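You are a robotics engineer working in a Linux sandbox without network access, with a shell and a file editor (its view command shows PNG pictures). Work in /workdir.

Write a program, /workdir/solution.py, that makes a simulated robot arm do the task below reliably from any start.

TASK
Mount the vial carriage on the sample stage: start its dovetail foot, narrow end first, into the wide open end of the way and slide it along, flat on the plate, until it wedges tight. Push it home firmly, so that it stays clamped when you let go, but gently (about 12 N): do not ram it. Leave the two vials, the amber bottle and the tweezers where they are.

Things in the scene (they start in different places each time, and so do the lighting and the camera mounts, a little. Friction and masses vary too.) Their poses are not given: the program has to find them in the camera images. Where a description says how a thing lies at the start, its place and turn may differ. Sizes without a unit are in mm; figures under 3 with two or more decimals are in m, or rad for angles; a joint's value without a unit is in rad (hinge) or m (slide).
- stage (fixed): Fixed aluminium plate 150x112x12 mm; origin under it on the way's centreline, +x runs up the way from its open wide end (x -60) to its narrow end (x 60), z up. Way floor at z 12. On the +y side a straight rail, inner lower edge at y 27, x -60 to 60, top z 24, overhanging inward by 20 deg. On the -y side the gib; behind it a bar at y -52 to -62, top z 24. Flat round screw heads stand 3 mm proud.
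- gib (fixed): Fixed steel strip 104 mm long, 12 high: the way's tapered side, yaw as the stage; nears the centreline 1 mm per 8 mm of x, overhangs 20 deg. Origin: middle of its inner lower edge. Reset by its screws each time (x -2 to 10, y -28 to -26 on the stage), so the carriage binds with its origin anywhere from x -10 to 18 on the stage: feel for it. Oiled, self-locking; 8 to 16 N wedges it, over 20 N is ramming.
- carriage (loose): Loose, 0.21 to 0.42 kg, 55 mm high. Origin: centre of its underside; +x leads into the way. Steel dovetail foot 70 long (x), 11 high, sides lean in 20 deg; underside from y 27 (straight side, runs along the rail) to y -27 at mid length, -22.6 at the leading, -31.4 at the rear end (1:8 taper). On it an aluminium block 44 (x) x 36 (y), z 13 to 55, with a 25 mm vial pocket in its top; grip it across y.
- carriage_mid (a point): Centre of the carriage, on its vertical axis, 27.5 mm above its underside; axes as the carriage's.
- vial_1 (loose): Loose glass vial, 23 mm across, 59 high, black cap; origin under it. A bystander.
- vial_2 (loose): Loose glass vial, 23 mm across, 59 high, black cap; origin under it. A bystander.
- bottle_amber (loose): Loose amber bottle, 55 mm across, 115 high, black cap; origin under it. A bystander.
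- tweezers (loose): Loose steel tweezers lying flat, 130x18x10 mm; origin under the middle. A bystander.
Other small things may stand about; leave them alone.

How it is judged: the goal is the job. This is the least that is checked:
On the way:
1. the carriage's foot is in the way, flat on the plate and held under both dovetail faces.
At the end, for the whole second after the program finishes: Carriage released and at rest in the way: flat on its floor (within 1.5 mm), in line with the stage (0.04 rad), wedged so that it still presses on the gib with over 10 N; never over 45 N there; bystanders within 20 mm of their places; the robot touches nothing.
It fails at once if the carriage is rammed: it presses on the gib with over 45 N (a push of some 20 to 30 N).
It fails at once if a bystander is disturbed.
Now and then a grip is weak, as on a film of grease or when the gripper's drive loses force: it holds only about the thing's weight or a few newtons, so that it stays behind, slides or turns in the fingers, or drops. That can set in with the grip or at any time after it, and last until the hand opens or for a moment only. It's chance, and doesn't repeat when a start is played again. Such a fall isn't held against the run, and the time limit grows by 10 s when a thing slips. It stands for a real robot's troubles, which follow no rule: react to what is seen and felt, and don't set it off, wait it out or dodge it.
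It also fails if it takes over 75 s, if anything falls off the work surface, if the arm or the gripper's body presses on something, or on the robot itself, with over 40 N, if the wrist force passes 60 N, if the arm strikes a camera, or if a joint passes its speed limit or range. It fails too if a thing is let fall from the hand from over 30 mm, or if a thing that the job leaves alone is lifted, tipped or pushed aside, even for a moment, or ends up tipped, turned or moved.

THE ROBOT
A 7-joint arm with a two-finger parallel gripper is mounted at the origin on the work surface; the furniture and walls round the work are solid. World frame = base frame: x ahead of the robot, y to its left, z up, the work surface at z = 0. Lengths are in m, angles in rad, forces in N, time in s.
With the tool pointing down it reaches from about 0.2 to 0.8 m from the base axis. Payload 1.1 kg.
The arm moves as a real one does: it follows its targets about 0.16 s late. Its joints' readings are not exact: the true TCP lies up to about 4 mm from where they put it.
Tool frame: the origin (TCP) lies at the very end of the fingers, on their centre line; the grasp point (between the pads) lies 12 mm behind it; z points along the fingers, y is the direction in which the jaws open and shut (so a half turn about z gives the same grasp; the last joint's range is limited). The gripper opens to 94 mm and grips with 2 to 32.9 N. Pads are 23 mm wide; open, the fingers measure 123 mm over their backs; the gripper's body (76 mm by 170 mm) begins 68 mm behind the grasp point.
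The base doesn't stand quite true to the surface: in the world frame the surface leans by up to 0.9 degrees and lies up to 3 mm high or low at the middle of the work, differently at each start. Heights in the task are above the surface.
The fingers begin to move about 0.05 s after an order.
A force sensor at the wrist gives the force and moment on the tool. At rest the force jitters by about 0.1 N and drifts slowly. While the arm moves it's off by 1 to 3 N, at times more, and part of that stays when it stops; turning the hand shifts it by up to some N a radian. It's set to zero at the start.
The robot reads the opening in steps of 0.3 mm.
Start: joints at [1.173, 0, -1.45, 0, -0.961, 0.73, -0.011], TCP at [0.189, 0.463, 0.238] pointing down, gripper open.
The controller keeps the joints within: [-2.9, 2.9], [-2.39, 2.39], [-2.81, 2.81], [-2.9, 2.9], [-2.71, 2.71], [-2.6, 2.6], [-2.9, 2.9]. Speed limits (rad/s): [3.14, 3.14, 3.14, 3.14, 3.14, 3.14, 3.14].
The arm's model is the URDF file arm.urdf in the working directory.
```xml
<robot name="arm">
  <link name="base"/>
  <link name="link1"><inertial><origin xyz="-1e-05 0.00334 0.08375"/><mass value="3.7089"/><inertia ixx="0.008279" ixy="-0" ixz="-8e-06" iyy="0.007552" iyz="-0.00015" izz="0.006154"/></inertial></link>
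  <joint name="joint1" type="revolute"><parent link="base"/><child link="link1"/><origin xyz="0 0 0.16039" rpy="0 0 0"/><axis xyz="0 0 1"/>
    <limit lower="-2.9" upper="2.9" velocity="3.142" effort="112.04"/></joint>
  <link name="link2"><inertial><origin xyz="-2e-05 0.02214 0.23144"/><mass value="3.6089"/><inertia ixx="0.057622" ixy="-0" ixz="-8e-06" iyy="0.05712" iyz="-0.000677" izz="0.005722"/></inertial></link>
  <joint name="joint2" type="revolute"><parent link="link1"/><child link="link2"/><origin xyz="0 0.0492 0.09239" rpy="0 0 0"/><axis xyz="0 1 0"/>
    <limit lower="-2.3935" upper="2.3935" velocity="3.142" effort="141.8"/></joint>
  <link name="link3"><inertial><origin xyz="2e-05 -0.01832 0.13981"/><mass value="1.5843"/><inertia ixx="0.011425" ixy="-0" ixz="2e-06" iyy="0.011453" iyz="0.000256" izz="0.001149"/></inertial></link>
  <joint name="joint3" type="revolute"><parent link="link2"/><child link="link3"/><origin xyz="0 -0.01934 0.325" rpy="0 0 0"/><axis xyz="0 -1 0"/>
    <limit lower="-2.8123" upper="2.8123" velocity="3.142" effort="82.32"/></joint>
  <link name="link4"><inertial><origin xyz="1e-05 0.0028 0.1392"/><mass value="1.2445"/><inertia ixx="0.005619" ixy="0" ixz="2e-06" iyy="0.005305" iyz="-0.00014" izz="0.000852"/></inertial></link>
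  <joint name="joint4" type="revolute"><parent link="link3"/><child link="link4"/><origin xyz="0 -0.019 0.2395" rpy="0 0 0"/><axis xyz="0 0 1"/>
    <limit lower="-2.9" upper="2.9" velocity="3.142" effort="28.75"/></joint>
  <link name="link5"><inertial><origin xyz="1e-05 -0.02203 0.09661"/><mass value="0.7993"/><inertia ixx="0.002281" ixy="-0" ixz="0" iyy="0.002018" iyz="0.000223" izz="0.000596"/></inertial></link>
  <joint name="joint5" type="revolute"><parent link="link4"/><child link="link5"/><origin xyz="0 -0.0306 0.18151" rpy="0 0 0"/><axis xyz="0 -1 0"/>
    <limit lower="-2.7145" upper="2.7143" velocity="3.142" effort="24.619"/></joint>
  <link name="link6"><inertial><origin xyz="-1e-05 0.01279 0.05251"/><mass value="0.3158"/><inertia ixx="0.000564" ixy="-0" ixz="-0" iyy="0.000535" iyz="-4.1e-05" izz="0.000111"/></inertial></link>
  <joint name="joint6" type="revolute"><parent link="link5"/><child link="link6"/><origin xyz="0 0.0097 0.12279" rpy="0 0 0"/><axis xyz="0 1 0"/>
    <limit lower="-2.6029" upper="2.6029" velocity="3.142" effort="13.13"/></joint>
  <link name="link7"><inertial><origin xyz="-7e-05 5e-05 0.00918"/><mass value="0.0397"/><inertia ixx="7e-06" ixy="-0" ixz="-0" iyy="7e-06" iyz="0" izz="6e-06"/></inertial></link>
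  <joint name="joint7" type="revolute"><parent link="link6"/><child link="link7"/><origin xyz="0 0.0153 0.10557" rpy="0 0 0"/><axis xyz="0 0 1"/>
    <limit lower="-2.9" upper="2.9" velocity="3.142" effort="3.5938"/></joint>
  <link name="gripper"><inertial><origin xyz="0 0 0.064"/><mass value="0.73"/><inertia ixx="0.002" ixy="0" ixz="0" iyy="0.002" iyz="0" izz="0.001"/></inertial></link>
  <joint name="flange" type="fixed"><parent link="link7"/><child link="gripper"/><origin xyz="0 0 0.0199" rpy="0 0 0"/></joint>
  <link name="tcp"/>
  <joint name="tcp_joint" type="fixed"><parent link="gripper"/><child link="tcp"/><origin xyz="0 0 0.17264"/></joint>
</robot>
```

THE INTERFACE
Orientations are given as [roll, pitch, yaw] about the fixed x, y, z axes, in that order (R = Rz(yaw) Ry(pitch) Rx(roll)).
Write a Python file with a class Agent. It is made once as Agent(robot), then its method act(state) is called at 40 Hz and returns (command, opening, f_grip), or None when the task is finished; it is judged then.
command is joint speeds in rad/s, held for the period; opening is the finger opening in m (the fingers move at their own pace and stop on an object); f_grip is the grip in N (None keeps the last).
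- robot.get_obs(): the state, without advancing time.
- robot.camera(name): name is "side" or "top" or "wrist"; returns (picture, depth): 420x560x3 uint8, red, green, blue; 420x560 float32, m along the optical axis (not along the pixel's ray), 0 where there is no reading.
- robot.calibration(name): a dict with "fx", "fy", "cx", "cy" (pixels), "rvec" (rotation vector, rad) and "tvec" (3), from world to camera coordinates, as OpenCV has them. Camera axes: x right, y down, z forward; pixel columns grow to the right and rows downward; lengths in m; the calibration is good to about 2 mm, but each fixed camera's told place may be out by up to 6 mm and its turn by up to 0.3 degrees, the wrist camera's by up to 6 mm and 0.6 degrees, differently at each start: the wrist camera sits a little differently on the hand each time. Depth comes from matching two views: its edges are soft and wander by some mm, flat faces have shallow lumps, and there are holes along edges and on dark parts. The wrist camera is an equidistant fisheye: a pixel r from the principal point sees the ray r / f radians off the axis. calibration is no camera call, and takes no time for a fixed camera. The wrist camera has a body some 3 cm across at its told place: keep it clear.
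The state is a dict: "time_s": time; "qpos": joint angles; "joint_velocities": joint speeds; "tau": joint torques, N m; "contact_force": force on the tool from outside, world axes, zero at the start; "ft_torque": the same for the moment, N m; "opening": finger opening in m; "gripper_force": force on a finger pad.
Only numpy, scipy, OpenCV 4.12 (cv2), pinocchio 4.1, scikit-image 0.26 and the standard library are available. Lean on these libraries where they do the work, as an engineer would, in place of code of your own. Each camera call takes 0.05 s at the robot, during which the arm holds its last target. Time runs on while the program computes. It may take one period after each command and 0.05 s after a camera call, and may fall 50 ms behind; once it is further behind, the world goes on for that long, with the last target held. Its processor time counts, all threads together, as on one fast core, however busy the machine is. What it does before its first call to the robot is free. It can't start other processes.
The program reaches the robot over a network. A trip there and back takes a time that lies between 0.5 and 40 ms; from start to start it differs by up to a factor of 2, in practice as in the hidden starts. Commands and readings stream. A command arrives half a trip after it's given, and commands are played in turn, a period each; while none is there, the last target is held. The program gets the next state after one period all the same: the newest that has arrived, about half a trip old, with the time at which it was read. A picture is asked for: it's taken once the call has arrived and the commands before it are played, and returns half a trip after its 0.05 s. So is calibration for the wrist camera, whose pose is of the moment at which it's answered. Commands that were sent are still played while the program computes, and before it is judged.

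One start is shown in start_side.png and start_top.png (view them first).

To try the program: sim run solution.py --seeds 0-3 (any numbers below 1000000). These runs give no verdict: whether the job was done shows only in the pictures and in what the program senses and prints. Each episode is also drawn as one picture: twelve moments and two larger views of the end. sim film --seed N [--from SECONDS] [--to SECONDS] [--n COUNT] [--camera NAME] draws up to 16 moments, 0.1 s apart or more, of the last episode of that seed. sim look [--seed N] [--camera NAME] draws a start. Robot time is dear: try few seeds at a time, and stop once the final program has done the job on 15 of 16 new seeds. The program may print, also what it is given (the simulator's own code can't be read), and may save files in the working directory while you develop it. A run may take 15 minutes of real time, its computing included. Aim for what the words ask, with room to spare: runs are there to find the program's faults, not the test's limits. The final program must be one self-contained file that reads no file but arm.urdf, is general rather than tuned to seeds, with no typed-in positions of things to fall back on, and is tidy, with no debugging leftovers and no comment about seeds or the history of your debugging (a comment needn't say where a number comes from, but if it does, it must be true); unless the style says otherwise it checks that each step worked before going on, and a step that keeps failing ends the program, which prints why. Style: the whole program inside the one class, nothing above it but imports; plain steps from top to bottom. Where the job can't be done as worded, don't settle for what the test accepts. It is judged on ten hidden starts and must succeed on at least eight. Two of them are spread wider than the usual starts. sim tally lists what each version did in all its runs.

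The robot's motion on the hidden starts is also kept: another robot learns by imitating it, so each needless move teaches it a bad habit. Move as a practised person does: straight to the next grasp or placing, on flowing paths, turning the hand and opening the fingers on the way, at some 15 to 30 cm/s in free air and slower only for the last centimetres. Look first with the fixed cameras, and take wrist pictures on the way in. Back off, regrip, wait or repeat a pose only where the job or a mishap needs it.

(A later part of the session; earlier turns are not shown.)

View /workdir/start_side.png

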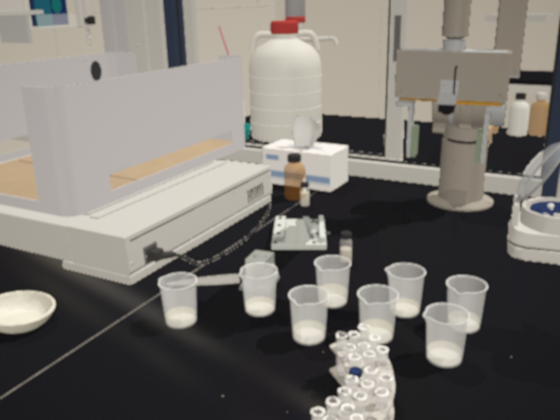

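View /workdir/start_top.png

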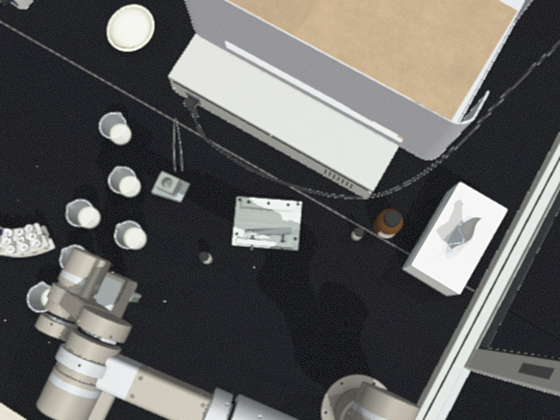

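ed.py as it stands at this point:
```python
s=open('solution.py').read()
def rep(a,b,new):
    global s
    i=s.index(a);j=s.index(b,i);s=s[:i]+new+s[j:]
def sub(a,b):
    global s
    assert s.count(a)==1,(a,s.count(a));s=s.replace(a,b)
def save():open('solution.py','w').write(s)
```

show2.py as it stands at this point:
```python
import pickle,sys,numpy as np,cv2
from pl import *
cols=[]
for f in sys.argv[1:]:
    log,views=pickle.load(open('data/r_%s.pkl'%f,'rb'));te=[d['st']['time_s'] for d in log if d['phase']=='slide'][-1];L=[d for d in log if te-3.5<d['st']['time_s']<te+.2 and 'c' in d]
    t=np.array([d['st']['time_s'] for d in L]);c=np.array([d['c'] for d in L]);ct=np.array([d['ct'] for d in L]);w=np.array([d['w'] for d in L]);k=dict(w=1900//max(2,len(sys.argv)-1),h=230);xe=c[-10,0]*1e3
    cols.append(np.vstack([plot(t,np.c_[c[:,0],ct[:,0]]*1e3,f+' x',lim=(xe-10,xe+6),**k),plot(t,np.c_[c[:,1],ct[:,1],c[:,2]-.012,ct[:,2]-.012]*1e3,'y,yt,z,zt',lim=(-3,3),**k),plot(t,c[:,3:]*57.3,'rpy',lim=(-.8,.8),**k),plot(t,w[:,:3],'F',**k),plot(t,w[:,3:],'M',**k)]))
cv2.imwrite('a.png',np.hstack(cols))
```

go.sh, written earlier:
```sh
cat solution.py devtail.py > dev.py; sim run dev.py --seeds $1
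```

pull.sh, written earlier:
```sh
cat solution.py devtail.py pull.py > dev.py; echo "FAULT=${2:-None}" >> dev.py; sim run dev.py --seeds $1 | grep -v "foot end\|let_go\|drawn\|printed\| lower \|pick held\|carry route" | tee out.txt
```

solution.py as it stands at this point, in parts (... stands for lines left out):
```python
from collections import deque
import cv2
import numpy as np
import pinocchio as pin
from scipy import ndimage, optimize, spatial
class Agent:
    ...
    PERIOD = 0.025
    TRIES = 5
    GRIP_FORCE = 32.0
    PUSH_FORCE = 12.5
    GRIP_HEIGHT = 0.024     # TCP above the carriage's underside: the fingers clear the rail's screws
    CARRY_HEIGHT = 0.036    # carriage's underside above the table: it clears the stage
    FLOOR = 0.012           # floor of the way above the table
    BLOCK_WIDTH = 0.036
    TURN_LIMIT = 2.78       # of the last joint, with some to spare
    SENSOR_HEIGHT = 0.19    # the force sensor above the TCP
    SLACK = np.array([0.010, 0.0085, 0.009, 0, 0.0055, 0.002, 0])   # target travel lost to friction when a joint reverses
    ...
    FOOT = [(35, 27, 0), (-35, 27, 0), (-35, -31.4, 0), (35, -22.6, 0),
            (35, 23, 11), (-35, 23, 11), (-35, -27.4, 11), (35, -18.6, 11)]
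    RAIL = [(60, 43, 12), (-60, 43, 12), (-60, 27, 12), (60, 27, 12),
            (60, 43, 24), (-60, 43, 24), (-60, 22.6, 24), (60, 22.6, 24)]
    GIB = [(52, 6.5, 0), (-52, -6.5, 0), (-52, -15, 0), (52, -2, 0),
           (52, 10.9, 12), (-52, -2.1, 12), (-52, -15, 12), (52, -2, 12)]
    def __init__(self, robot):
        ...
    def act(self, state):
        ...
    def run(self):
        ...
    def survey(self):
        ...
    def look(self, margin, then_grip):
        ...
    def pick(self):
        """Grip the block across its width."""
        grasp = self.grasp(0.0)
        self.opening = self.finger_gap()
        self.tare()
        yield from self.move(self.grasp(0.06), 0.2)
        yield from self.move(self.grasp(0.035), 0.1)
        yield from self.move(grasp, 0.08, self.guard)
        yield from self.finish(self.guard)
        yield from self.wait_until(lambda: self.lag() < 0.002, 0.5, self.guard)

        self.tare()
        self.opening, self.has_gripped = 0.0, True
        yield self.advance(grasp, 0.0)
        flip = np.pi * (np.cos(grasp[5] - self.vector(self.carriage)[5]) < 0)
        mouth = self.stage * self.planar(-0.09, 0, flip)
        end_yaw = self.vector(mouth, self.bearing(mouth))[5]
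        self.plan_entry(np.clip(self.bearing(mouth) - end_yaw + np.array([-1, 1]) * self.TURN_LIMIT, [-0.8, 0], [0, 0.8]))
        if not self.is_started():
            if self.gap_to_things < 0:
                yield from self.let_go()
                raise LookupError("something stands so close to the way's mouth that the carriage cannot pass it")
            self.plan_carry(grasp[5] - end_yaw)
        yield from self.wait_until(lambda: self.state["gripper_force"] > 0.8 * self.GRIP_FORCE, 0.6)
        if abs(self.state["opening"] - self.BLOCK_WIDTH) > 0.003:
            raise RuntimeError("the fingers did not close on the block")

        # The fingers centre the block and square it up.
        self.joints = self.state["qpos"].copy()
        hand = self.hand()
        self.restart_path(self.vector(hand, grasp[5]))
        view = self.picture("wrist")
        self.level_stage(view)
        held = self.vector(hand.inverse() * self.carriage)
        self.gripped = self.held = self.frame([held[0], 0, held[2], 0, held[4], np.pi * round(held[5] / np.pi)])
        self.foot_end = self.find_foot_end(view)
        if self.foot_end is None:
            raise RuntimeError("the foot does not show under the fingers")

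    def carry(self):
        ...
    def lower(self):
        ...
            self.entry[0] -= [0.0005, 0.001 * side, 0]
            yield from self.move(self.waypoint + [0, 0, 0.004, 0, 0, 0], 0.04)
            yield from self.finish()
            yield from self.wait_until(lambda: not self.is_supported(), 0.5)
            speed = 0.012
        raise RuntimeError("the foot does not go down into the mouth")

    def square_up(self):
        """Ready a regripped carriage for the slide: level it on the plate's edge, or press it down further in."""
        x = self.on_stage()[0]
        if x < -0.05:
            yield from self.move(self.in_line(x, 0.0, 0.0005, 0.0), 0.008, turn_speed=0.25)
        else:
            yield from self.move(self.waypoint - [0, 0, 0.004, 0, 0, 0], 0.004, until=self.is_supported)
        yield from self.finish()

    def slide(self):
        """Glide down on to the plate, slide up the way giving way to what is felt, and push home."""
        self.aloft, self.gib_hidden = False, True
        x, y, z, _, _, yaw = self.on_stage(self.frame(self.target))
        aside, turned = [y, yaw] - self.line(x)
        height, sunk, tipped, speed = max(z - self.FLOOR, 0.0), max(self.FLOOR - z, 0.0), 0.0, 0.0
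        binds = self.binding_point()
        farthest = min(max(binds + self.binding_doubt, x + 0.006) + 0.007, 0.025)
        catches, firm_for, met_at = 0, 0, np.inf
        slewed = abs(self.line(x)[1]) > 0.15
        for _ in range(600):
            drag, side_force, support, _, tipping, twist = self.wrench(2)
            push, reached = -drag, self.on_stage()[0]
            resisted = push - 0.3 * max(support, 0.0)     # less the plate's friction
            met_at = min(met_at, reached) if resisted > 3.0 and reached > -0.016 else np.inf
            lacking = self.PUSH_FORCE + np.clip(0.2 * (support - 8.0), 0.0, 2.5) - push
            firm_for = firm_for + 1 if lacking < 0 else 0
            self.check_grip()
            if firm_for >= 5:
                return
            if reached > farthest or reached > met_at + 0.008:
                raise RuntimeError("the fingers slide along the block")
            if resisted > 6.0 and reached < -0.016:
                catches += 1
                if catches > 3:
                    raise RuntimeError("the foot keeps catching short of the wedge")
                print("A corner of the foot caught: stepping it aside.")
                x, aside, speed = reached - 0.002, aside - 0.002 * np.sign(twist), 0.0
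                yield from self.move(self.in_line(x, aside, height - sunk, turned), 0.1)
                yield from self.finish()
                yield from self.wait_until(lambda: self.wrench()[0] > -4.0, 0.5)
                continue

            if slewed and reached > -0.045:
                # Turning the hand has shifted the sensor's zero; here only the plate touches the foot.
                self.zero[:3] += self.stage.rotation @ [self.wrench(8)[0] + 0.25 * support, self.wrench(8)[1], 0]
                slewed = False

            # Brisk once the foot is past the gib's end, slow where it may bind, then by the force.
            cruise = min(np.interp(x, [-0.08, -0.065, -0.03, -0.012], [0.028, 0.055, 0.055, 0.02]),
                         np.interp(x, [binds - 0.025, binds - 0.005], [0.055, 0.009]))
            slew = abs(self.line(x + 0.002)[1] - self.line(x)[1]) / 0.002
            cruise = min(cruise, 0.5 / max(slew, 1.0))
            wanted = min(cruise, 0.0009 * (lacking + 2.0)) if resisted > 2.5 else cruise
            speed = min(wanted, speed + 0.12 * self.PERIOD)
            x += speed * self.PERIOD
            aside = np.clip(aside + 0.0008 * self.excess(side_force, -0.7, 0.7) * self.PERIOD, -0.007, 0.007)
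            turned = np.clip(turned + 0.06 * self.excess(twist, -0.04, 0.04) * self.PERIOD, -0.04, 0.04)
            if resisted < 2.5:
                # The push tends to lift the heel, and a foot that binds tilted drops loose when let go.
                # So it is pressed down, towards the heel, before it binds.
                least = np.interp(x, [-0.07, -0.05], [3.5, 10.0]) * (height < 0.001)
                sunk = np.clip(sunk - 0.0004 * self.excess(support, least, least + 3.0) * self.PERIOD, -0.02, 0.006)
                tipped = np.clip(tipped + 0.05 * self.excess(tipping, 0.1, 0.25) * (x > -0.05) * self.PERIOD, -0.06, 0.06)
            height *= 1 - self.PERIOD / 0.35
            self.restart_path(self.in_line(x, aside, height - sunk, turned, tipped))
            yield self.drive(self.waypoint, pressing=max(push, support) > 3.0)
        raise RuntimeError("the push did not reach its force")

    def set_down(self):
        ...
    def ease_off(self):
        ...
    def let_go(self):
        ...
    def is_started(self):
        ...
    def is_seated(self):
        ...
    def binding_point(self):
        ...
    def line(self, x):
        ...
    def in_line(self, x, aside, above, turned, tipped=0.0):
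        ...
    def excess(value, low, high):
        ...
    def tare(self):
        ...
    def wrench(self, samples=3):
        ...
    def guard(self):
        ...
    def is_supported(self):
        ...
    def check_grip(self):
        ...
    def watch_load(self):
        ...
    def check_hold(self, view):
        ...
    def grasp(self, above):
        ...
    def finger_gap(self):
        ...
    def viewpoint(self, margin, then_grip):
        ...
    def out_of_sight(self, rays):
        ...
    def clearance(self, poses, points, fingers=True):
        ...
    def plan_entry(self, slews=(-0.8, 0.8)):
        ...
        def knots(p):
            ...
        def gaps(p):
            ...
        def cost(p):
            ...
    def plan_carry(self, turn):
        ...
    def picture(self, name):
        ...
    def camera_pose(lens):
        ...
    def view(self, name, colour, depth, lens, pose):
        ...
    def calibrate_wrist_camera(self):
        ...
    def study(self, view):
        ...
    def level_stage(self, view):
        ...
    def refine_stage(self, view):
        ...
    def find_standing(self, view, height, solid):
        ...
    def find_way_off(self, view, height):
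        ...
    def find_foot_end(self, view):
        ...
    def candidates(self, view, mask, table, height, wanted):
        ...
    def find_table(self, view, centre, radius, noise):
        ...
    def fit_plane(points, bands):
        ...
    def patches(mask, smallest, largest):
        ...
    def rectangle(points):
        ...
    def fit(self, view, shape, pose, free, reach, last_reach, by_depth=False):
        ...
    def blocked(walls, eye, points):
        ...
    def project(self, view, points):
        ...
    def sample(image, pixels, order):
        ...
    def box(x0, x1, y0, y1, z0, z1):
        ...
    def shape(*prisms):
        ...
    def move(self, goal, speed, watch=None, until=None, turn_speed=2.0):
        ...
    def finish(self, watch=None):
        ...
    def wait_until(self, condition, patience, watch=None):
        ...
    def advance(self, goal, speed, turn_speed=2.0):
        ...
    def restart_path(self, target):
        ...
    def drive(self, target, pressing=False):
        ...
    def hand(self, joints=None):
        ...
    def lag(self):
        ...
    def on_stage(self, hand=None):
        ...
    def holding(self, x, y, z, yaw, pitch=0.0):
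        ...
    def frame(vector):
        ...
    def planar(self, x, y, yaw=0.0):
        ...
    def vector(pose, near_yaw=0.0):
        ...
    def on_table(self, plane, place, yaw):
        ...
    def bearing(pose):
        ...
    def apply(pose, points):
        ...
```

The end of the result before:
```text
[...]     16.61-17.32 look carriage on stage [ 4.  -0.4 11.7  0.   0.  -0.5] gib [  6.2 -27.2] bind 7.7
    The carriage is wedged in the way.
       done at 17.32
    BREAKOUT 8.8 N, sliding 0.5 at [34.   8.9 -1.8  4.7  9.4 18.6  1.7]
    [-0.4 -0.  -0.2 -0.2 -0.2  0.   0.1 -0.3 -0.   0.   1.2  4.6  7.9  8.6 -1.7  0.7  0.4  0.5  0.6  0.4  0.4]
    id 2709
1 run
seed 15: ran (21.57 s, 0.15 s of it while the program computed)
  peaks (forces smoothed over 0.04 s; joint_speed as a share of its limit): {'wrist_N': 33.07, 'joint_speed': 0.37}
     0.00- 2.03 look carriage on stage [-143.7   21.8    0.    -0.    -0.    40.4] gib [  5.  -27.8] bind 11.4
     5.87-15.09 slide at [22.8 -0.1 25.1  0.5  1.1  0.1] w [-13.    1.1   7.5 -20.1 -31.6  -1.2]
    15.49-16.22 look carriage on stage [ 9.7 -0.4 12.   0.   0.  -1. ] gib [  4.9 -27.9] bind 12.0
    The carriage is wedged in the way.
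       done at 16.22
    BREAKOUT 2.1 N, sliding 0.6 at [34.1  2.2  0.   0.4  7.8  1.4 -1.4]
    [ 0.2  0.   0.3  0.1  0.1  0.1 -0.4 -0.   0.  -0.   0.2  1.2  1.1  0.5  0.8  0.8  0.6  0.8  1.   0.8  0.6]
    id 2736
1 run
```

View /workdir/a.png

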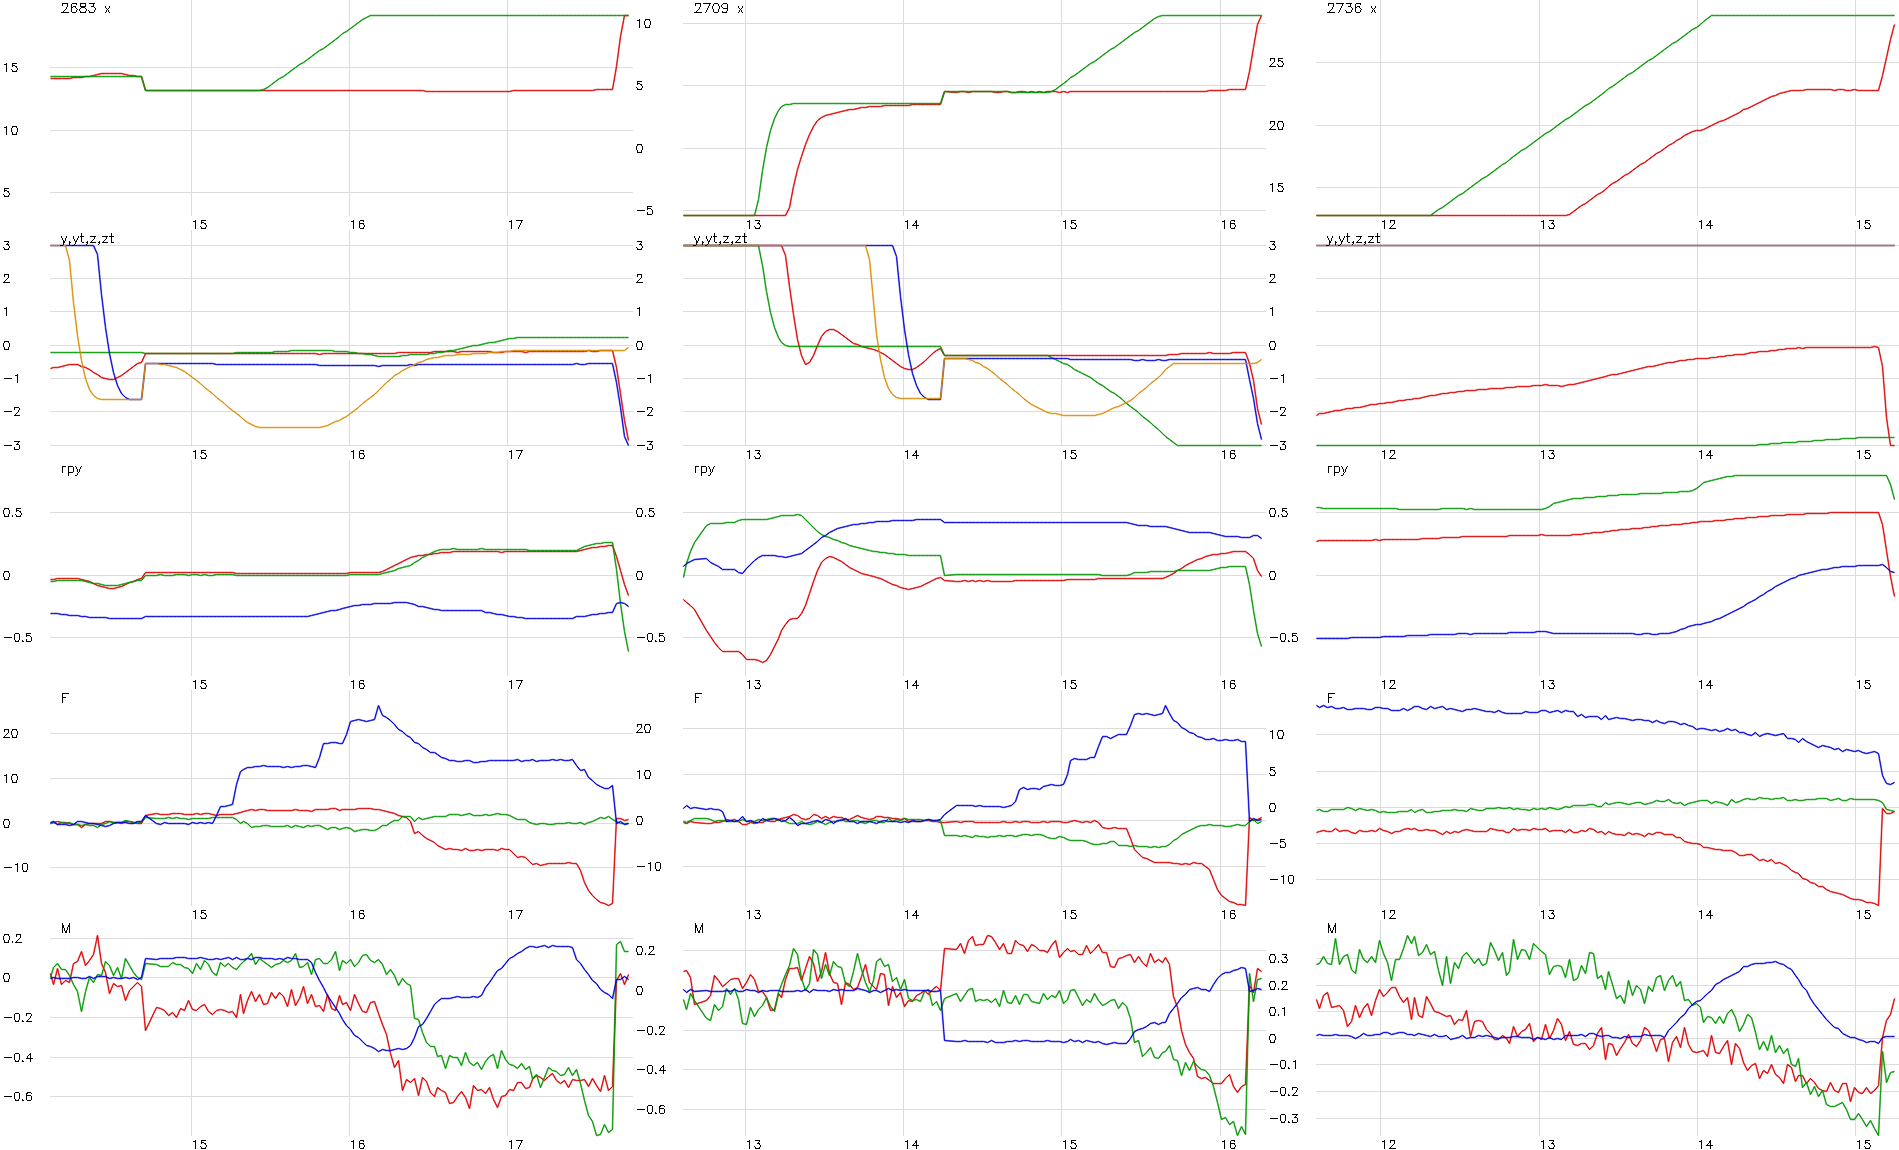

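```bash
cd /workdir; python - <<'E'
from ed import *
rep("    def square_up","    def slide",'''    def square_up(self):
        """Level and line up a carriage that rests on the plate's edge. Further in, the way has done that."""
        x = self.on_stage()[0]
        if x < -0.05:
            yield from self.move(self.in_line(x, 0.0, 0.0005, 0.0), 0.008, turn_speed=0.25)
            yield from self.finish()

''')
sub('''        yield from self.move(self.grasp(0.06), 0.2)
        yield from self.move(self.grasp(0.035), 0.1)
        yield from self.move(grasp, 0.08, self.guard)
''','''        # In the way, the hand comes up from behind, so that no joint has to reverse for the push.
        behind = np.r_[0.012 * self.carriage.rotation[:, 0], 0, 0, 0] * self.is_started()
        yield from self.move(self.grasp(0.06) - behind, 0.2)
        yield from self.move(self.grasp(0.035) - behind, 0.1)
        yield from self.move(grasp - behind, 0.08, self.guard)
        yield from self.move(grasp, 0.025, self.guard)
''')
sub("push, reached = -drag, self.on_stage()[0]","push, (reached, _, level) = -drag, self.on_stage()[:3]")
sub('''reached > met_at + 0.008:
                raise RuntimeError("the fingers slide along the block")
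''','''reached > met_at + 0.003:
                raise RuntimeError("the block gives in the fingers")
            if reached > -0.045 and abs(level - self.FLOOR) > 0.0025:
                raise RuntimeError("the block has shifted in the fingers")
''')
sub('''* (x > -0.05) * self.PERIOD, -0.06, 0.06)
''','''* (x > -0.05) * self.PERIOD, -0.06, 0.06)
            else:
                sunk += 0.3 * speed * self.PERIOD * (support < 13.0)
''')
save()
E
sh pull.sh 10 "('weak','slide',3.3,99)"; A=$(grep " id " out.txt | awk '{print $2}'); sh pull.sh 14 "('weak','slide',2,99)"; B=$(grep " id " out.txt | awk '{print $2}'); sh pull.sh 15 "('drop','lower',0.3,.3)"; python show2.py $A $B $(grep " id " out.txt | awk '{print $2}')
```

View /workdir/a.png

```text
seed 10: ran (21.63 s, 0.17 s of it while the program computed)
  peaks (forces smoothed over 0.04 s; joint_speed as a share of its limit): {'wrist_N': 14.98, 'joint_speed': 0.51}
     0.00- 1.87 look carriage on stage [-146.1  -15.8   -0.1    0.     0.   -91.6] gib [  7.7 -28. ] bind 15.7
     6.34-10.34 slide at [13.3 -1.   9.5 -0.  -0.5  0. ] w [-1.2  0.2  6.7 -0.4 -3.  -0.8]
    Mishap: the block has shifted in the fingers.
    10.34-10.34 set_down 
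    10.84-11.75 look carriage on stage [10.7 -0.1 11.5  0.   0.  -0.3] gib [  7.7 -28. ] bind 15.7
    13.75-13.75 square_up 
    13.75-15.28 slide at [13.6  0.1 11.5  0.2  0.3 -0.3] w [-13.1  -1.5   7.  -48.4 -74.3  -6.1]
    15.80-16.51 look carriage on stage [13.5 -0.2 11.6 -0.   0.   1. ] gib [  7.7 -28. ] bind 15.7
    The carriage is wedged in the way.
       done at 16.51
    BREAKOUT 5.3 N, sliding 0.4 at [33.1  5.4 -0.2  1.7  8.1 10.2 -1. ]
    [ 0.2  0.2  0.2  0.2  0.1 -0.1  0.3 -0.2  0.1  0.1 -0.1 -0.   0.3  3.9  1.7  0.6  0.9  0.8  0.4  0.4]
    id 2785
1 run
seed 14: ran (24.39 s, 0.17 s of it while the program computed)
  peaks (forces smoothed over 0.04 s; joint_speed as a share of its limit): {'wrist_N': 16.88, 'joint_speed': 0.59}
     0.00- 2.10 look carriage on stage [-139.3  111.9   -0.1   -0.     0.   110.9] gib [ -2. -26.] bind -10.0
     6.56- 9.28 slide at [-7.  -0.8  9.5 -0.  -0.7 -0. ] w [-1.5 -0.4  6.1 10.  -5.7  0. ]
    Mishap: the block has shifted in the fingers.
     9.28- 9.36 set_down 
     9.86-10.66 look carriage on stage [-8.1 -0.4 11.9 -0.   0.   0.4] gib [  5.7 -27.3] bind 7.8
    12.46-12.46 square_up 
    12.46-13.56 slide at [ 4.3 -0.5  9.5 -0.  -0.4  0.4] w [-1.6 -1.9  2.8 12.2 -3.  -5.2]
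    Mishap: the block has shifted in the fingers.
    13.56-13.56 set_down 
    14.08-14.89 look carriage on stage [ 1.5 -0.1 11.9  0.  -0.   0.7] gib [  5.7 -27.3] bind 7.8
    16.67-16.67 square_up 
    16.67-17.79 slide at [ 4.6 -0.3 11.9  0.1 -0.   0.4] w [-14.6  -1.7   8.4 -37.5 -48.  -20. ]
    18.32-19.02 look carriage on stage [ 4.3 -0.4 11.8  0.  -0.   0.3] gib [  5.7 -27.3] bind 7.8
    The carriage is wedged in the way.
       done at 19.02
    BREAKOUT 6.3 N, sliding 0.5 at [33.2  6.8 -0.9  3.3 -0.9 19.4  1.7]
    [-0.1 -0.1  0.2  0.2  0.3 -0.2  0.1 -0.   0.3  0.   0.2  0.   0.6  4.5  6.5  0.8  0.9  0.5  0.8  0.5]
    id 2811
1 run
seed 15: ran (27.9 s, 0.14 s of it while the program computed)
  peaks (forces smoothed over 0.04 s; joint_speed as a share of its limit): {'wrist_N': 17.14, 'joint_speed': 0.37}
     0.00- 2.02 look carriage on stage [-143.8   21.8   -0.     0.     0.    40.4] gib [  6.  -27.9] bind 13.2
    Mishap: the carriage has slipped in the fingers.
     5.96- 7.06 set_down 
     7.46- 8.24 look carriage on stage [-99.7  -3.4   6.1   0.3 -10.6  -0.4] gib [  7. -28.] bind 15.0
    10.02-11.44 square_up 
    11.44-14.14 slide at [-44.6  -1.8  14.7   0.4   0.8  -0.4] w [ -3.4   0.3  10.1 -13.6  24.4  -2.5]
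    Mishap: the block has shifted in the fingers.
    14.14-14.72 set_down 
    15.19-15.94 look carriage on stage [-46.5  -1.2  11.7   0.    0.   -0.1] gib [  7. -28.] bind 15.0
    17.72-17.72 square_up 
    17.72-21.20 slide at [11.1 -0.4 12.   0.2 -0.2 -0.1] w [-14.3  -3.6   8.3 -59.  -24.9 -15.4]
    21.73-22.45 look carriage on stage [ 9.7 -0.5 11.8  0.   0.  -0.2] gib [  7. -28.] bind 15.0
    The carriage is wedged in the way.
       done at 22.45
    BREAKOUT 8.6 N, sliding 1.2 at [ 33.9   8.8   0.9   4.  -11.1  18.7  -1.2]
    [-0.1 -0.   0.   0.3  0.1  0.2  0.1 -0.2  0.2 -0.   0.5  4.5  5.   6.1  7.8  8.5  0.3  0.9  1.   1.4  1.2]
    id 2841
1 run
```

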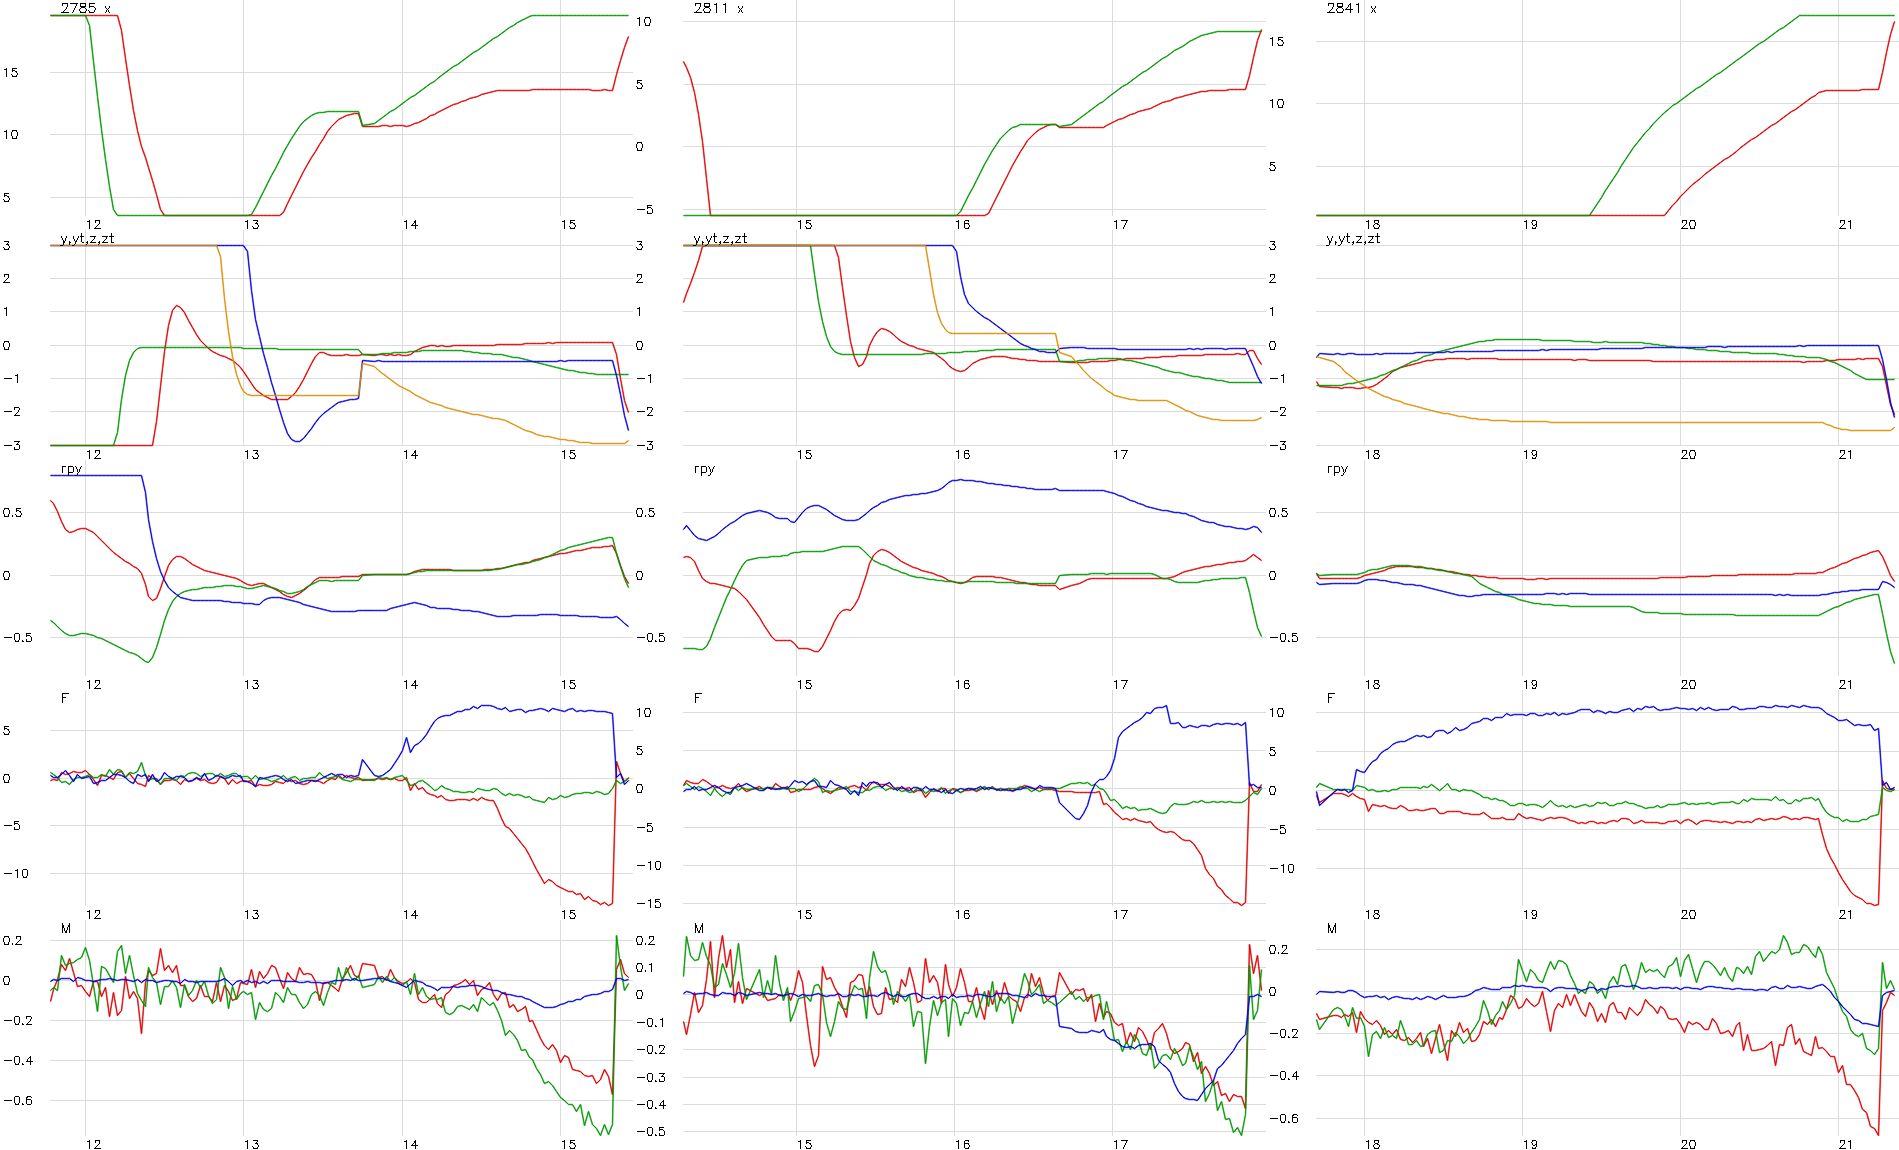

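```bash
cd /workdir && wc solution.py && sed -n 1,420p solution.py
```

```bash
cd /workdir && sed -n '421,$p' solution.py
```

```bash
cd /workdir && cat devtail.py go.sh pull.sh ed.py; sim tally
```

```text
  945  6276 53889 solution.py
from collections import deque

import cv2
import numpy as np
import pinocchio as pin
from scipy import ndimage, optimize, spatial


class Agent:
    """Mounts the vial carriage in the stage's dovetail way. run() lists the steps.

    Steps that move the arm are generators which yield one joint-speed command per period. A step
    that goes wrong raises RuntimeError. The hand frame has its origin at the TCP, z up the fingers
    and x towards the wrist camera; a hand target is [x, y, z, roll, pitch, yaw] of that frame.
    Shapes are in mm, all else is in m, rad, N and s.
    """

    PERIOD = 0.025
    TRIES = 5
    GRIP_FORCE = 32.0
    PUSH_FORCE = 12.5
    GRIP_HEIGHT = 0.024     # TCP above the carriage's underside: the fingers clear the rail's screws
    CARRY_HEIGHT = 0.036    # carriage's underside above the table: it clears the stage
    FLOOR = 0.012           # floor of the way above the table
    BLOCK_WIDTH = 0.036
    TURN_LIMIT = 2.78       # of the last joint, with some to spare
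    SENSOR_HEIGHT = 0.19    # the force sensor above the TCP
    SLACK = np.array([0.010, 0.0085, 0.009, 0, 0.0055, 0.002, 0])   # target travel lost to friction when a joint reverses

    # Prisms: four lower corners, then the four above them, anticlockwise from above.
    FOOT = [(35, 27, 0), (-35, 27, 0), (-35, -31.4, 0), (35, -22.6, 0),
            (35, 23, 11), (-35, 23, 11), (-35, -27.4, 11), (35, -18.6, 11)]
    RAIL = [(60, 43, 12), (-60, 43, 12), (-60, 27, 12), (60, 27, 12),
            (60, 43, 24), (-60, 43, 24), (-60, 22.6, 24), (60, 22.6, 24)]
    GIB = [(52, 6.5, 0), (-52, -6.5, 0), (-52, -15, 0), (52, -2, 0),
           (52, 10.9, 12), (-52, -2.1, 12), (-52, -15, 12), (52, -2, 12)]

    def __init__(self, robot):
        self.robot = robot
        self.arm = pin.buildModelFromUrdf("arm.urdf")
        self.arm_data = self.arm.createData()
        self.tcp = self.arm.getFrameId("tcp")
        self.hand_in_tool = pin.SE3(np.diag([-1.0, 1.0, -1.0]), np.zeros(3))
        self.carriage_shape = self.shape(self.FOOT, self.box(-22, 22, -18, 18, 13, 55))
        self.stage_shape = self.shape(self.box(-74.3, 74.3, -65.1, 46.5, 0, 12), self.RAIL,
                                      self.box(-66, 66, -61.5, -52, 12, 24))
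        self.gib_shape = self.shape(self.GIB)
        self.blend = np.hanning(17)[1:-1] / np.hanning(17).sum()
        self.rays = {}
        self.wrenches = deque(maxlen=8)
        self.opening = 0.094
        self.held = self.frame([0, 0, -self.GRIP_HEIGHT, 0, 0, 0])
        self.aloft = self.stage_seen = self.has_gripped = self.gib_hidden = False
        self.zero = np.zeros(6)
        self.friction_side, self.lead = np.zeros(7), np.zeros(7)
        self.steps = self.run()

    def act(self, state):
        self.state = state
        self.wrenches.append(np.r_[state["contact_force"], state["ft_torque"]])
        speeds = next(self.steps, None)
        return None if speeds is None else (speeds, self.opening, self.GRIP_FORCE)

    # ------------------------------------------------------------------ the job

    def run(self):
        try:
            self.survey()
            yield from self.look(margin=0.008, then_grip=True)
            for _ in range(self.TRIES):
                pushed = False
                try:
                    yield from self.pick()
                    if self.is_started():
                        yield from self.square_up()
                    else:
                        yield from self.carry()
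                        yield from self.lower()
                    yield from self.slide()
                    pushed = True
                except RuntimeError as mishap:
                    print(f"Mishap: {mishap}.")
                    yield from self.set_down()
                yield from self.let_go()
                yield from self.look(margin=0.004 if pushed else 0.035, then_grip=not pushed)
                if pushed and self.is_seated():
                    print("The carriage is wedged in the way.")
                    return
            print(f"Stopped: the carriage is not mounted after {self.TRIES} tries.")
        except LookupError as reason:
            print(f"Stopped: {reason}.")

    def survey(self):
        """Find the stage, the carriage and what stands about from the top camera."""
        self.joints = self.state["qpos"].copy()
        self.restart_path(self.vector(self.hand()))
        view = self.picture("top")
        self.calibrate_wrist_camera()
        table, height = self.find_table(view, self.hand().translation, 0.5, 0.005)
        bright = (view["grey"] > 95).astype(np.uint8)

        broad = cv2.morphologyEx(bright, cv2.MORPH_CLOSE, np.ones((5, 5)))
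        broad = cv2.morphologyEx(broad, cv2.MORPH_OPEN, cv2.getStructuringElement(cv2.MORPH_ELLIPSE, (35, 35)))
        plates = self.candidates(view, broad, table, height, [0.155, 0.117, 0.014, 0.021])
        if not plates:
            raise LookupError("the top camera does not show the stage")
        # The gib, raised and darker than the plate, lies on the -y side of the plate's middle.
        local = self.apply(plates[0].inverse(), view["cloud"])
        middle = (np.abs(local[..., 0]) < 0.045) & (np.abs(local[..., 1]) < 0.024)
        _, rises, brightens = np.corrcoef([local[middle, 1], local[middle, 2], view["grey"][middle]])[0]
        turned = rises > brightens
        guess = plates[0] * self.planar(0, 0, np.pi * turned) * self.planar(0, 0.0093)
        self.stage = self.fit(view, self.stage_shape, guess, [0, 1, 5], 0.012, 0.005)[0]

        bright[(np.abs(local[..., 0]) < 0.08) & (np.abs(local[..., 1]) < 0.061) & (height < 0.035)] = 0
        bright = cv2.morphologyEx(cv2.morphologyEx(bright, cv2.MORPH_CLOSE, np.ones((3, 3))), cv2.MORPH_OPEN, np.ones((5, 5)))
        fits = []
        for guess in self.candidates(view, bright, table, height, [0.076, 0.059, 0.025, 0.046])[:10]:
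            fits += [self.fit(view, self.carriage_shape, guess * self.planar(0, 0, turn), [0, 1, 5], 0.008, 0.005)
                     for turn in (0, np.pi)]
            if max(support for _, support in fits) > 60:
                break
        if not fits:
            raise LookupError("the top camera does not show the carriage")
        self.carriage = max(fits, key=lambda f: f[1])[0]
        self.gib, self.binding_doubt = np.array([-0.002, -0.026]), 0.028

        points = view["cloud"][(view["depth"] > 0) & (height > 0.03) & (height < 0.14)]
        local = self.apply(self.carriage.inverse(), points)
        self.scenery = self.apply(self.stage.inverse(), points[np.abs(local[:, :2]).max(1) > 0.038])
        self.scenery = self.scenery[np.abs(self.scenery[:, :2]).max(1) > 0.078]
        self.standing = self.scenery[:, :2]
        self.plan_entry()

    def look(self, margin, then_grip):
        """Take a wrist picture of the carriage and the way, and study it while moving on."""
        self.yaw_before = self.waypoint[5]
        for wider in (0.0, 0.05):
            yield from self.move(self.viewpoint(margin + wider, then_grip), 0.25)
            yield from self.wait_until(lambda: self.lag() < 0.007, 0.7)
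            view = self.picture("wrist")
            onward = self.grasp(0.055) if then_grip else self.waypoint
            try:
                for _ in self.study(view):
                    yield self.advance(onward, 0.18)
                return
            except LookupError:
                if wider:
                    raise

    def pick(self):
        """Grip the block across its width."""
        grasp = self.grasp(0.0)
        self.opening = self.finger_gap()
        self.tare()
        # In the way, the hand comes up from behind, so that no joint has to reverse for the push.
        behind = np.r_[0.012 * self.carriage.rotation[:, 0], 0, 0, 0] * self.is_started()
        yield from self.move(self.grasp(0.06) - behind, 0.2)
        yield from self.move(self.grasp(0.035) - behind, 0.1)
        yield from self.move(grasp - behind, 0.08, self.guard)
        yield from self.move(grasp, 0.025, self.guard)
        yield from self.finish(self.guard)
        yield from self.wait_until(lambda: self.lag() < 0.002, 0.5, self.guard)

        self.tare()
        self.opening, self.has_gripped = 0.0, True
        yield self.advance(grasp, 0.0)
        flip = np.pi * (np.cos(grasp[5] - self.vector(self.carriage)[5]) < 0)
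        mouth = self.stage * self.planar(-0.09, 0, flip)
        end_yaw = self.vector(mouth, self.bearing(mouth))[5]
        self.plan_entry(np.clip(self.bearing(mouth) - end_yaw + np.array([-1, 1]) * self.TURN_LIMIT, [-0.8, 0], [0, 0.8]))
        if not self.is_started():
            if self.gap_to_things < 0:
                yield from self.let_go()
                raise LookupError("something stands so close to the way's mouth that the carriage cannot pass it")
            self.plan_carry(grasp[5] - end_yaw)
        yield from self.wait_until(lambda: self.state["gripper_force"] > 0.8 * self.GRIP_FORCE, 0.6)
        if abs(self.state["opening"] - self.BLOCK_WIDTH) > 0.003:
            raise RuntimeError("the fingers did not close on the block")

        # The fingers centre the block and square it up.
        self.joints = self.state["qpos"].copy()
        hand = self.hand()
        self.restart_path(self.vector(hand, grasp[5]))
        view = self.picture("wrist")
        self.level_stage(view)
        held = self.vector(hand.inverse() * self.carriage)
        self.gripped = self.held = self.frame([held[0], 0, held[2], 0, held[4], np.pi * round(held[5] / np.pi)])
        self.foot_end = self.find_foot_end(view)
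        if self.foot_end is None:
            raise RuntimeError("the foot does not show under the fingers")

    def carry(self):
        """Lift the carriage and take it to just above the mouth of the way."""
        self.rest_height, self.load = self.hand().translation[2], None
        self.aloft = True
        on_table = self.on_stage()[2] < 0.004
        yield from self.move(self.waypoint + np.r_[0.003 * self.away, 0.005, 0, 0, 0], 0.025, self.watch_load)
        yield from self.move(self.holding(*self.route[0]) + np.r_[0.003 * self.away, 0, 0, 0, 0], 0.1 if on_table else 0.015, self.watch_load)
        for pose in self.route[1:]:
            yield from self.move(self.holding(*pose), 0.18, self.watch_load)
        yield from self.finish(self.watch_load)
        yield from self.wait_until(lambda: self.lag() < 0.003, 0.6, self.watch_load)
        view = self.picture("wrist")
        self.check_hold(view)
        self.level_stage(view)
        self.refine_stage(view)

    def lower(self):
        """Bring the foot's leading end down into the mouth, to just above the plate."""
        self.tare()
        speed = 0.04 if self.gap_to_stage > 0.002 else 0.012
        for _ in range(6):
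            yield from self.move(self.in_line(self.entry[0, 0], 0.0, 0.016, 0.0), 0.06)
            yield from self.move(self.in_line(self.entry[0, 0], 0.0, 0.004, 0.0), speed, until=self.is_supported)
            yield from self.wait_until(lambda: self.target[2] < self.waypoint[2] + 0.0015 or self.is_supported(), 1.0)
            if not self.is_supported():
                return
            side = np.sign(self.wrench()[3])
            yield from self.ease_off()
            self.check_hold(self.picture("wrist"))
            if self.on_stage()[2] < self.FLOOR + 0.006:
                return
            print("The foot came down on an edge of the way: stepping it aside.")
            self.entry[0] -= [0.0005, 0.001 * side, 0]
            yield from self.move(self.waypoint + [0, 0, 0.004, 0, 0, 0], 0.04)
            yield from self.finish()
            yield from self.wait_until(lambda: not self.is_supported(), 0.5)
            speed = 0.012
        raise RuntimeError("the foot does not go down into the mouth")

    def square_up(self):
        """Level and line up a carriage that rests on the plate's edge. Further in, the way has done that."""
        x = self.on_stage()[0]
        if x < -0.05:
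            yield from self.move(self.in_line(x, 0.0, 0.0005, 0.0), 0.008, turn_speed=0.25)
            yield from self.finish()

    def slide(self):
        """Glide down on to the plate, slide up the way giving way to what is felt, and push home."""
        self.aloft, self.gib_hidden = False, True
        x, y, z, _, _, yaw = self.on_stage(self.frame(self.target))
        aside, turned = [y, yaw] - self.line(x)
        height, sunk, tipped, speed = max(z - self.FLOOR, 0.0), max(self.FLOOR - z, 0.0), 0.0, 0.0
        binds = self.binding_point()
        farthest = min(max(binds + self.binding_doubt, x + 0.006) + 0.007, 0.025)
        catches, firm_for, met_at = 0, 0, np.inf
        slewed = abs(self.line(x)[1]) > 0.15
        for _ in range(600):
            drag, side_force, support, _, tipping, twist = self.wrench(2)
            push, (reached, _, level) = -drag, self.on_stage()[:3]
            resisted = push - 0.3 * max(support, 0.0)     # less the plate's friction
            met_at = min(met_at, reached) if resisted > 3.0 and reached > -0.016 else np.inf
            lacking = self.PUSH_FORCE + np.clip(0.2 * (support - 8.0), 0.0, 2.5) - push
            firm_for = firm_for + 1 if lacking < 0 else 0
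            self.check_grip()
            if firm_for >= 5:
                return
            if reached > farthest or reached > met_at + 0.003:
                raise RuntimeError("the block gives in the fingers")
            if reached > -0.045 and abs(level - self.FLOOR) > 0.0025:
                raise RuntimeError("the block has shifted in the fingers")
            if resisted > 6.0 and reached < -0.016:
                catches += 1
                if catches > 3:
                    raise RuntimeError("the foot keeps catching short of the wedge")
                print("A corner of the foot caught: stepping it aside.")
                x, aside, speed = reached - 0.002, aside - 0.002 * np.sign(twist), 0.0
                yield from self.move(self.in_line(x, aside, height - sunk, turned), 0.1)
                yield from self.finish()
                yield from self.wait_until(lambda: self.wrench()[0] > -4.0, 0.5)
                continue

            if slewed and reached > -0.045:
                # Turning the hand has shifted the sensor's zero; here only the plate touches the foot.
                self.zero[:3] += self.stage.rotation @ [self.wrench(8)[0] + 0.25 * support, self.wrench(8)[1], 0]
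                slewed = False

            # Brisk once the foot is past the gib's end, slow where it may bind, then by the force.
            cruise = min(np.interp(x, [-0.08, -0.065, -0.03, -0.012], [0.028, 0.055, 0.055, 0.02]),
                         np.interp(x, [binds - 0.025, binds - 0.005], [0.055, 0.009]))
            slew = abs(self.line(x + 0.002)[1] - self.line(x)[1]) / 0.002
            cruise = min(cruise, 0.5 / max(slew, 1.0))
            wanted = min(cruise, 0.0009 * (lacking + 2.0)) if resisted > 2.5 else cruise
            speed = min(wanted, speed + 0.12 * self.PERIOD)
            x += speed * self.PERIOD
            aside = np.clip(aside + 0.0008 * self.excess(side_force, -0.7, 0.7) * self.PERIOD, -0.007, 0.007)
            turned = np.clip(turned + 0.06 * self.excess(twist, -0.04, 0.04) * self.PERIOD, -0.04, 0.04)
            if resisted < 2.5:
                # The push tends to lift the heel, and a foot that binds tilted drops loose when let go.
                # So it is pressed down, towards the heel, before it binds.
                least = np.interp(x, [-0.07, -0.05], [3.5, 10.0]) * (height < 0.001)
                sunk = np.clip(sunk - 0.0004 * self.excess(support, least, least + 3.0) * self.PERIOD, -0.02, 0.006)
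                tipped = np.clip(tipped + 0.05 * self.excess(tipping, 0.1, 0.25) * (x > -0.05) * self.PERIOD, -0.06, 0.06)
            else:
                sunk += 0.3 * speed * self.PERIOD * (support < 13.0)
            height *= 1 - self.PERIOD / 0.35
            self.restart_path(self.in_line(x, aside, height - sunk, turned, tipped))
            yield self.drive(self.waypoint, pressing=max(push, support) > 3.0)
        raise RuntimeError("the push did not reach its force")

    def set_down(self):
        """After a mishap: stop, ease off, and lower the carriage until it rests if it is still in the air."""
        self.restart_path(self.target)
        if np.linalg.norm(self.wrench()[:3]) > 8.0:
            yield from self.ease_off()
        yield from self.wait_until(lambda: self.lag() < 0.002, 0.5)
        if self.aloft and self.state["opening"] > self.BLOCK_WIDTH - 0.004 and self.wrench()[2] < 5.0:
            self.tare()
            lowest = self.stage.translation[2] + self.GRIP_HEIGHT - 0.003
            while self.wrench()[2] < 3.0 and self.target[2] > lowest:
                self.restart_path(self.target - [0, 0, 0.015 * self.PERIOD, 0, 0, 0])
                yield self.drive(self.waypoint)
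            yield from self.ease_off()
        self.aloft = False

    def ease_off(self):
        """Take the target back to where the hand is."""
        self.waypoint = self.vector(self.hand(), self.waypoint[5])
        self.recent.extend([self.waypoint] * (len(self.blend) // 2))
        yield from self.finish()

    def let_go(self):
        """Open the fingers and draw them up off the block."""
        hand = self.vector(self.hand())
        yaw = self.vector(self.hand() * self.held)[5]
        on_plate = self.on_stage()[0] > -0.075 and abs(self.on_stage()[1]) < 0.06
        self.carriage = self.frame([hand[0], hand[1], self.stage.translation[2] + self.FLOOR * on_plate, 0, 0, yaw])
        self.opening = self.finger_gap()
        yield from self.wait_until(lambda: self.state["opening"] > 0.042, 1.0)
        rise = self.stage.translation[2] + 0.09 - self.waypoint[2]
        yield from self.move(self.waypoint + [0, 0, max(rise, 0), 0, 0, 0], 0.15)

    def is_started(self):
        """Whether the carriage was last seen with its leading end in the way."""
        pose = self.stage.inverse() * self.carriage
        x, y, _, roll, _, yaw = self.vector(pose)
        nose = pose.act(np.array([0.03, 0, 0]))[2] - self.FLOOR
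        off_y, off_yaw = np.abs([y, yaw] - self.line(x))
        return -0.104 < x < 0.025 and -0.002 < nose < 0.009 and off_y < 0.009 and off_yaw < 0.2 and abs(roll) < 0.07

    def is_seated(self):
        x, y, z, roll, pitch, yaw = self.vector(self.stage.inverse() * self.carriage)
        return (-0.014 < x < 0.022 and abs(y) < 0.003 and -0.002 < z - self.FLOOR < 0.001
                and max(abs(roll), abs(pitch), abs(yaw)) < 0.06)

    def binding_point(self):
        """Where along the way the carriage should bind, going by the gib as seen."""
        return float(np.clip(self.gib[0] - 8 * (self.gib[1] + 0.027), -0.010, 0.018))

    def line(self, x):
        """The carriage's planned y and yaw at a place along the way."""
        knots = np.r_[self.entry, [[self.binding_point(), 0, 0]]]
        return np.array([np.interp(x, knots[:, 0], knots[:, i]) for i in (1, 2)])

    def in_line(self, x, aside, above, turned, tipped=0.0):
        """Hand target for a place along the way, with offsets from the planned line."""
        y, yaw = self.line(x)
        return self.holding(x, y + aside, self.FLOOR + above, yaw + turned, tipped)

    # ------------------------------------------------------------------ feeling

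    @staticmethod
    def excess(value, low, high):
        return value - np.clip(value, low, high)

    def tare(self):
        self.zero = np.mean(self.wrenches, 0)

    def wrench(self, samples=3):
        """Force, and moment about the middle of the foot, since the last tare, in the stage's axes."""
        force, moment = np.split(np.mean(list(self.wrenches)[-samples:], 0) - self.zero, 2)
        moment = moment + np.cross(self.hand().rotation[:, 2] * (self.SENSOR_HEIGHT + self.GRIP_HEIGHT - 0.005), force)
        return np.r_[force @ self.stage.rotation, moment @ self.stage.rotation]

    def guard(self):
        if self.wrench(2)[2] > 9.0:
            raise RuntimeError("the hand met something on the way down")

    def is_supported(self):
        return self.wrench(2)[2] > 4.0

    def check_grip(self):
        if self.state["opening"] < self.BLOCK_WIDTH - 0.004:
            raise RuntimeError("the carriage has left the fingers")

    def watch_load(self):
        """While carrying: feel for knocks, and check by eye whenever the carriage's weight goes missing."""
        self.check_grip()
        if np.linalg.norm(np.mean(list(self.wrenches)[-2:], 0)[:3] - self.wrenches[0][:3]) > 14.0 or self.wrench()[2] < -16.0:
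            raise RuntimeError("the carriage has run into something")
        if self.hand().translation[2] < self.rest_height + 0.01:
            return
        weight = -self.wrench(5)[2]
        if weight < (1.2 if self.load is None else self.load - 1.5):
            self.load = weight
            self.check_hold(self.picture("wrist"))
        self.load = weight if self.load is None else 0.97 * self.load + 0.03 * weight

    def check_hold(self, view):
        """Compare the foot's end with where it was when gripped, and allow for a small slip."""
        end = self.find_foot_end(view)
        if end is None:
            raise RuntimeError("the carriage has slipped in the fingers")
        shift = end - self.foot_end
        if np.abs(shift).max() > 0.0015:
            pivot = (0.055 - self.GRIP_HEIGHT) / 2
            pitch = shift[0] / (self.foot_end[1] - pivot)
            sunk = -shift[1] - self.foot_end[0] * pitch
            if abs(pitch) > 0.1 or sunk > 0.008:
                raise RuntimeError("the carriage has slipped in the fingers")
            self.held = self.frame([0, 0, pivot - sunk, 0, pitch, 0]) * self.frame([0, 0, -pivot, 0, 0, 0]) * self.gripped

    # ------------------------------------------------------------------ planning

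    def grasp(self, above):
        """Hand target over the carriage. The camera leads, to see the way, unless that takes much more turning."""
        options = []
        for flip in (0, np.pi):
            pose = self.carriage * self.frame([0, 0, self.GRIP_HEIGHT + above, 0, 0, flip])
```

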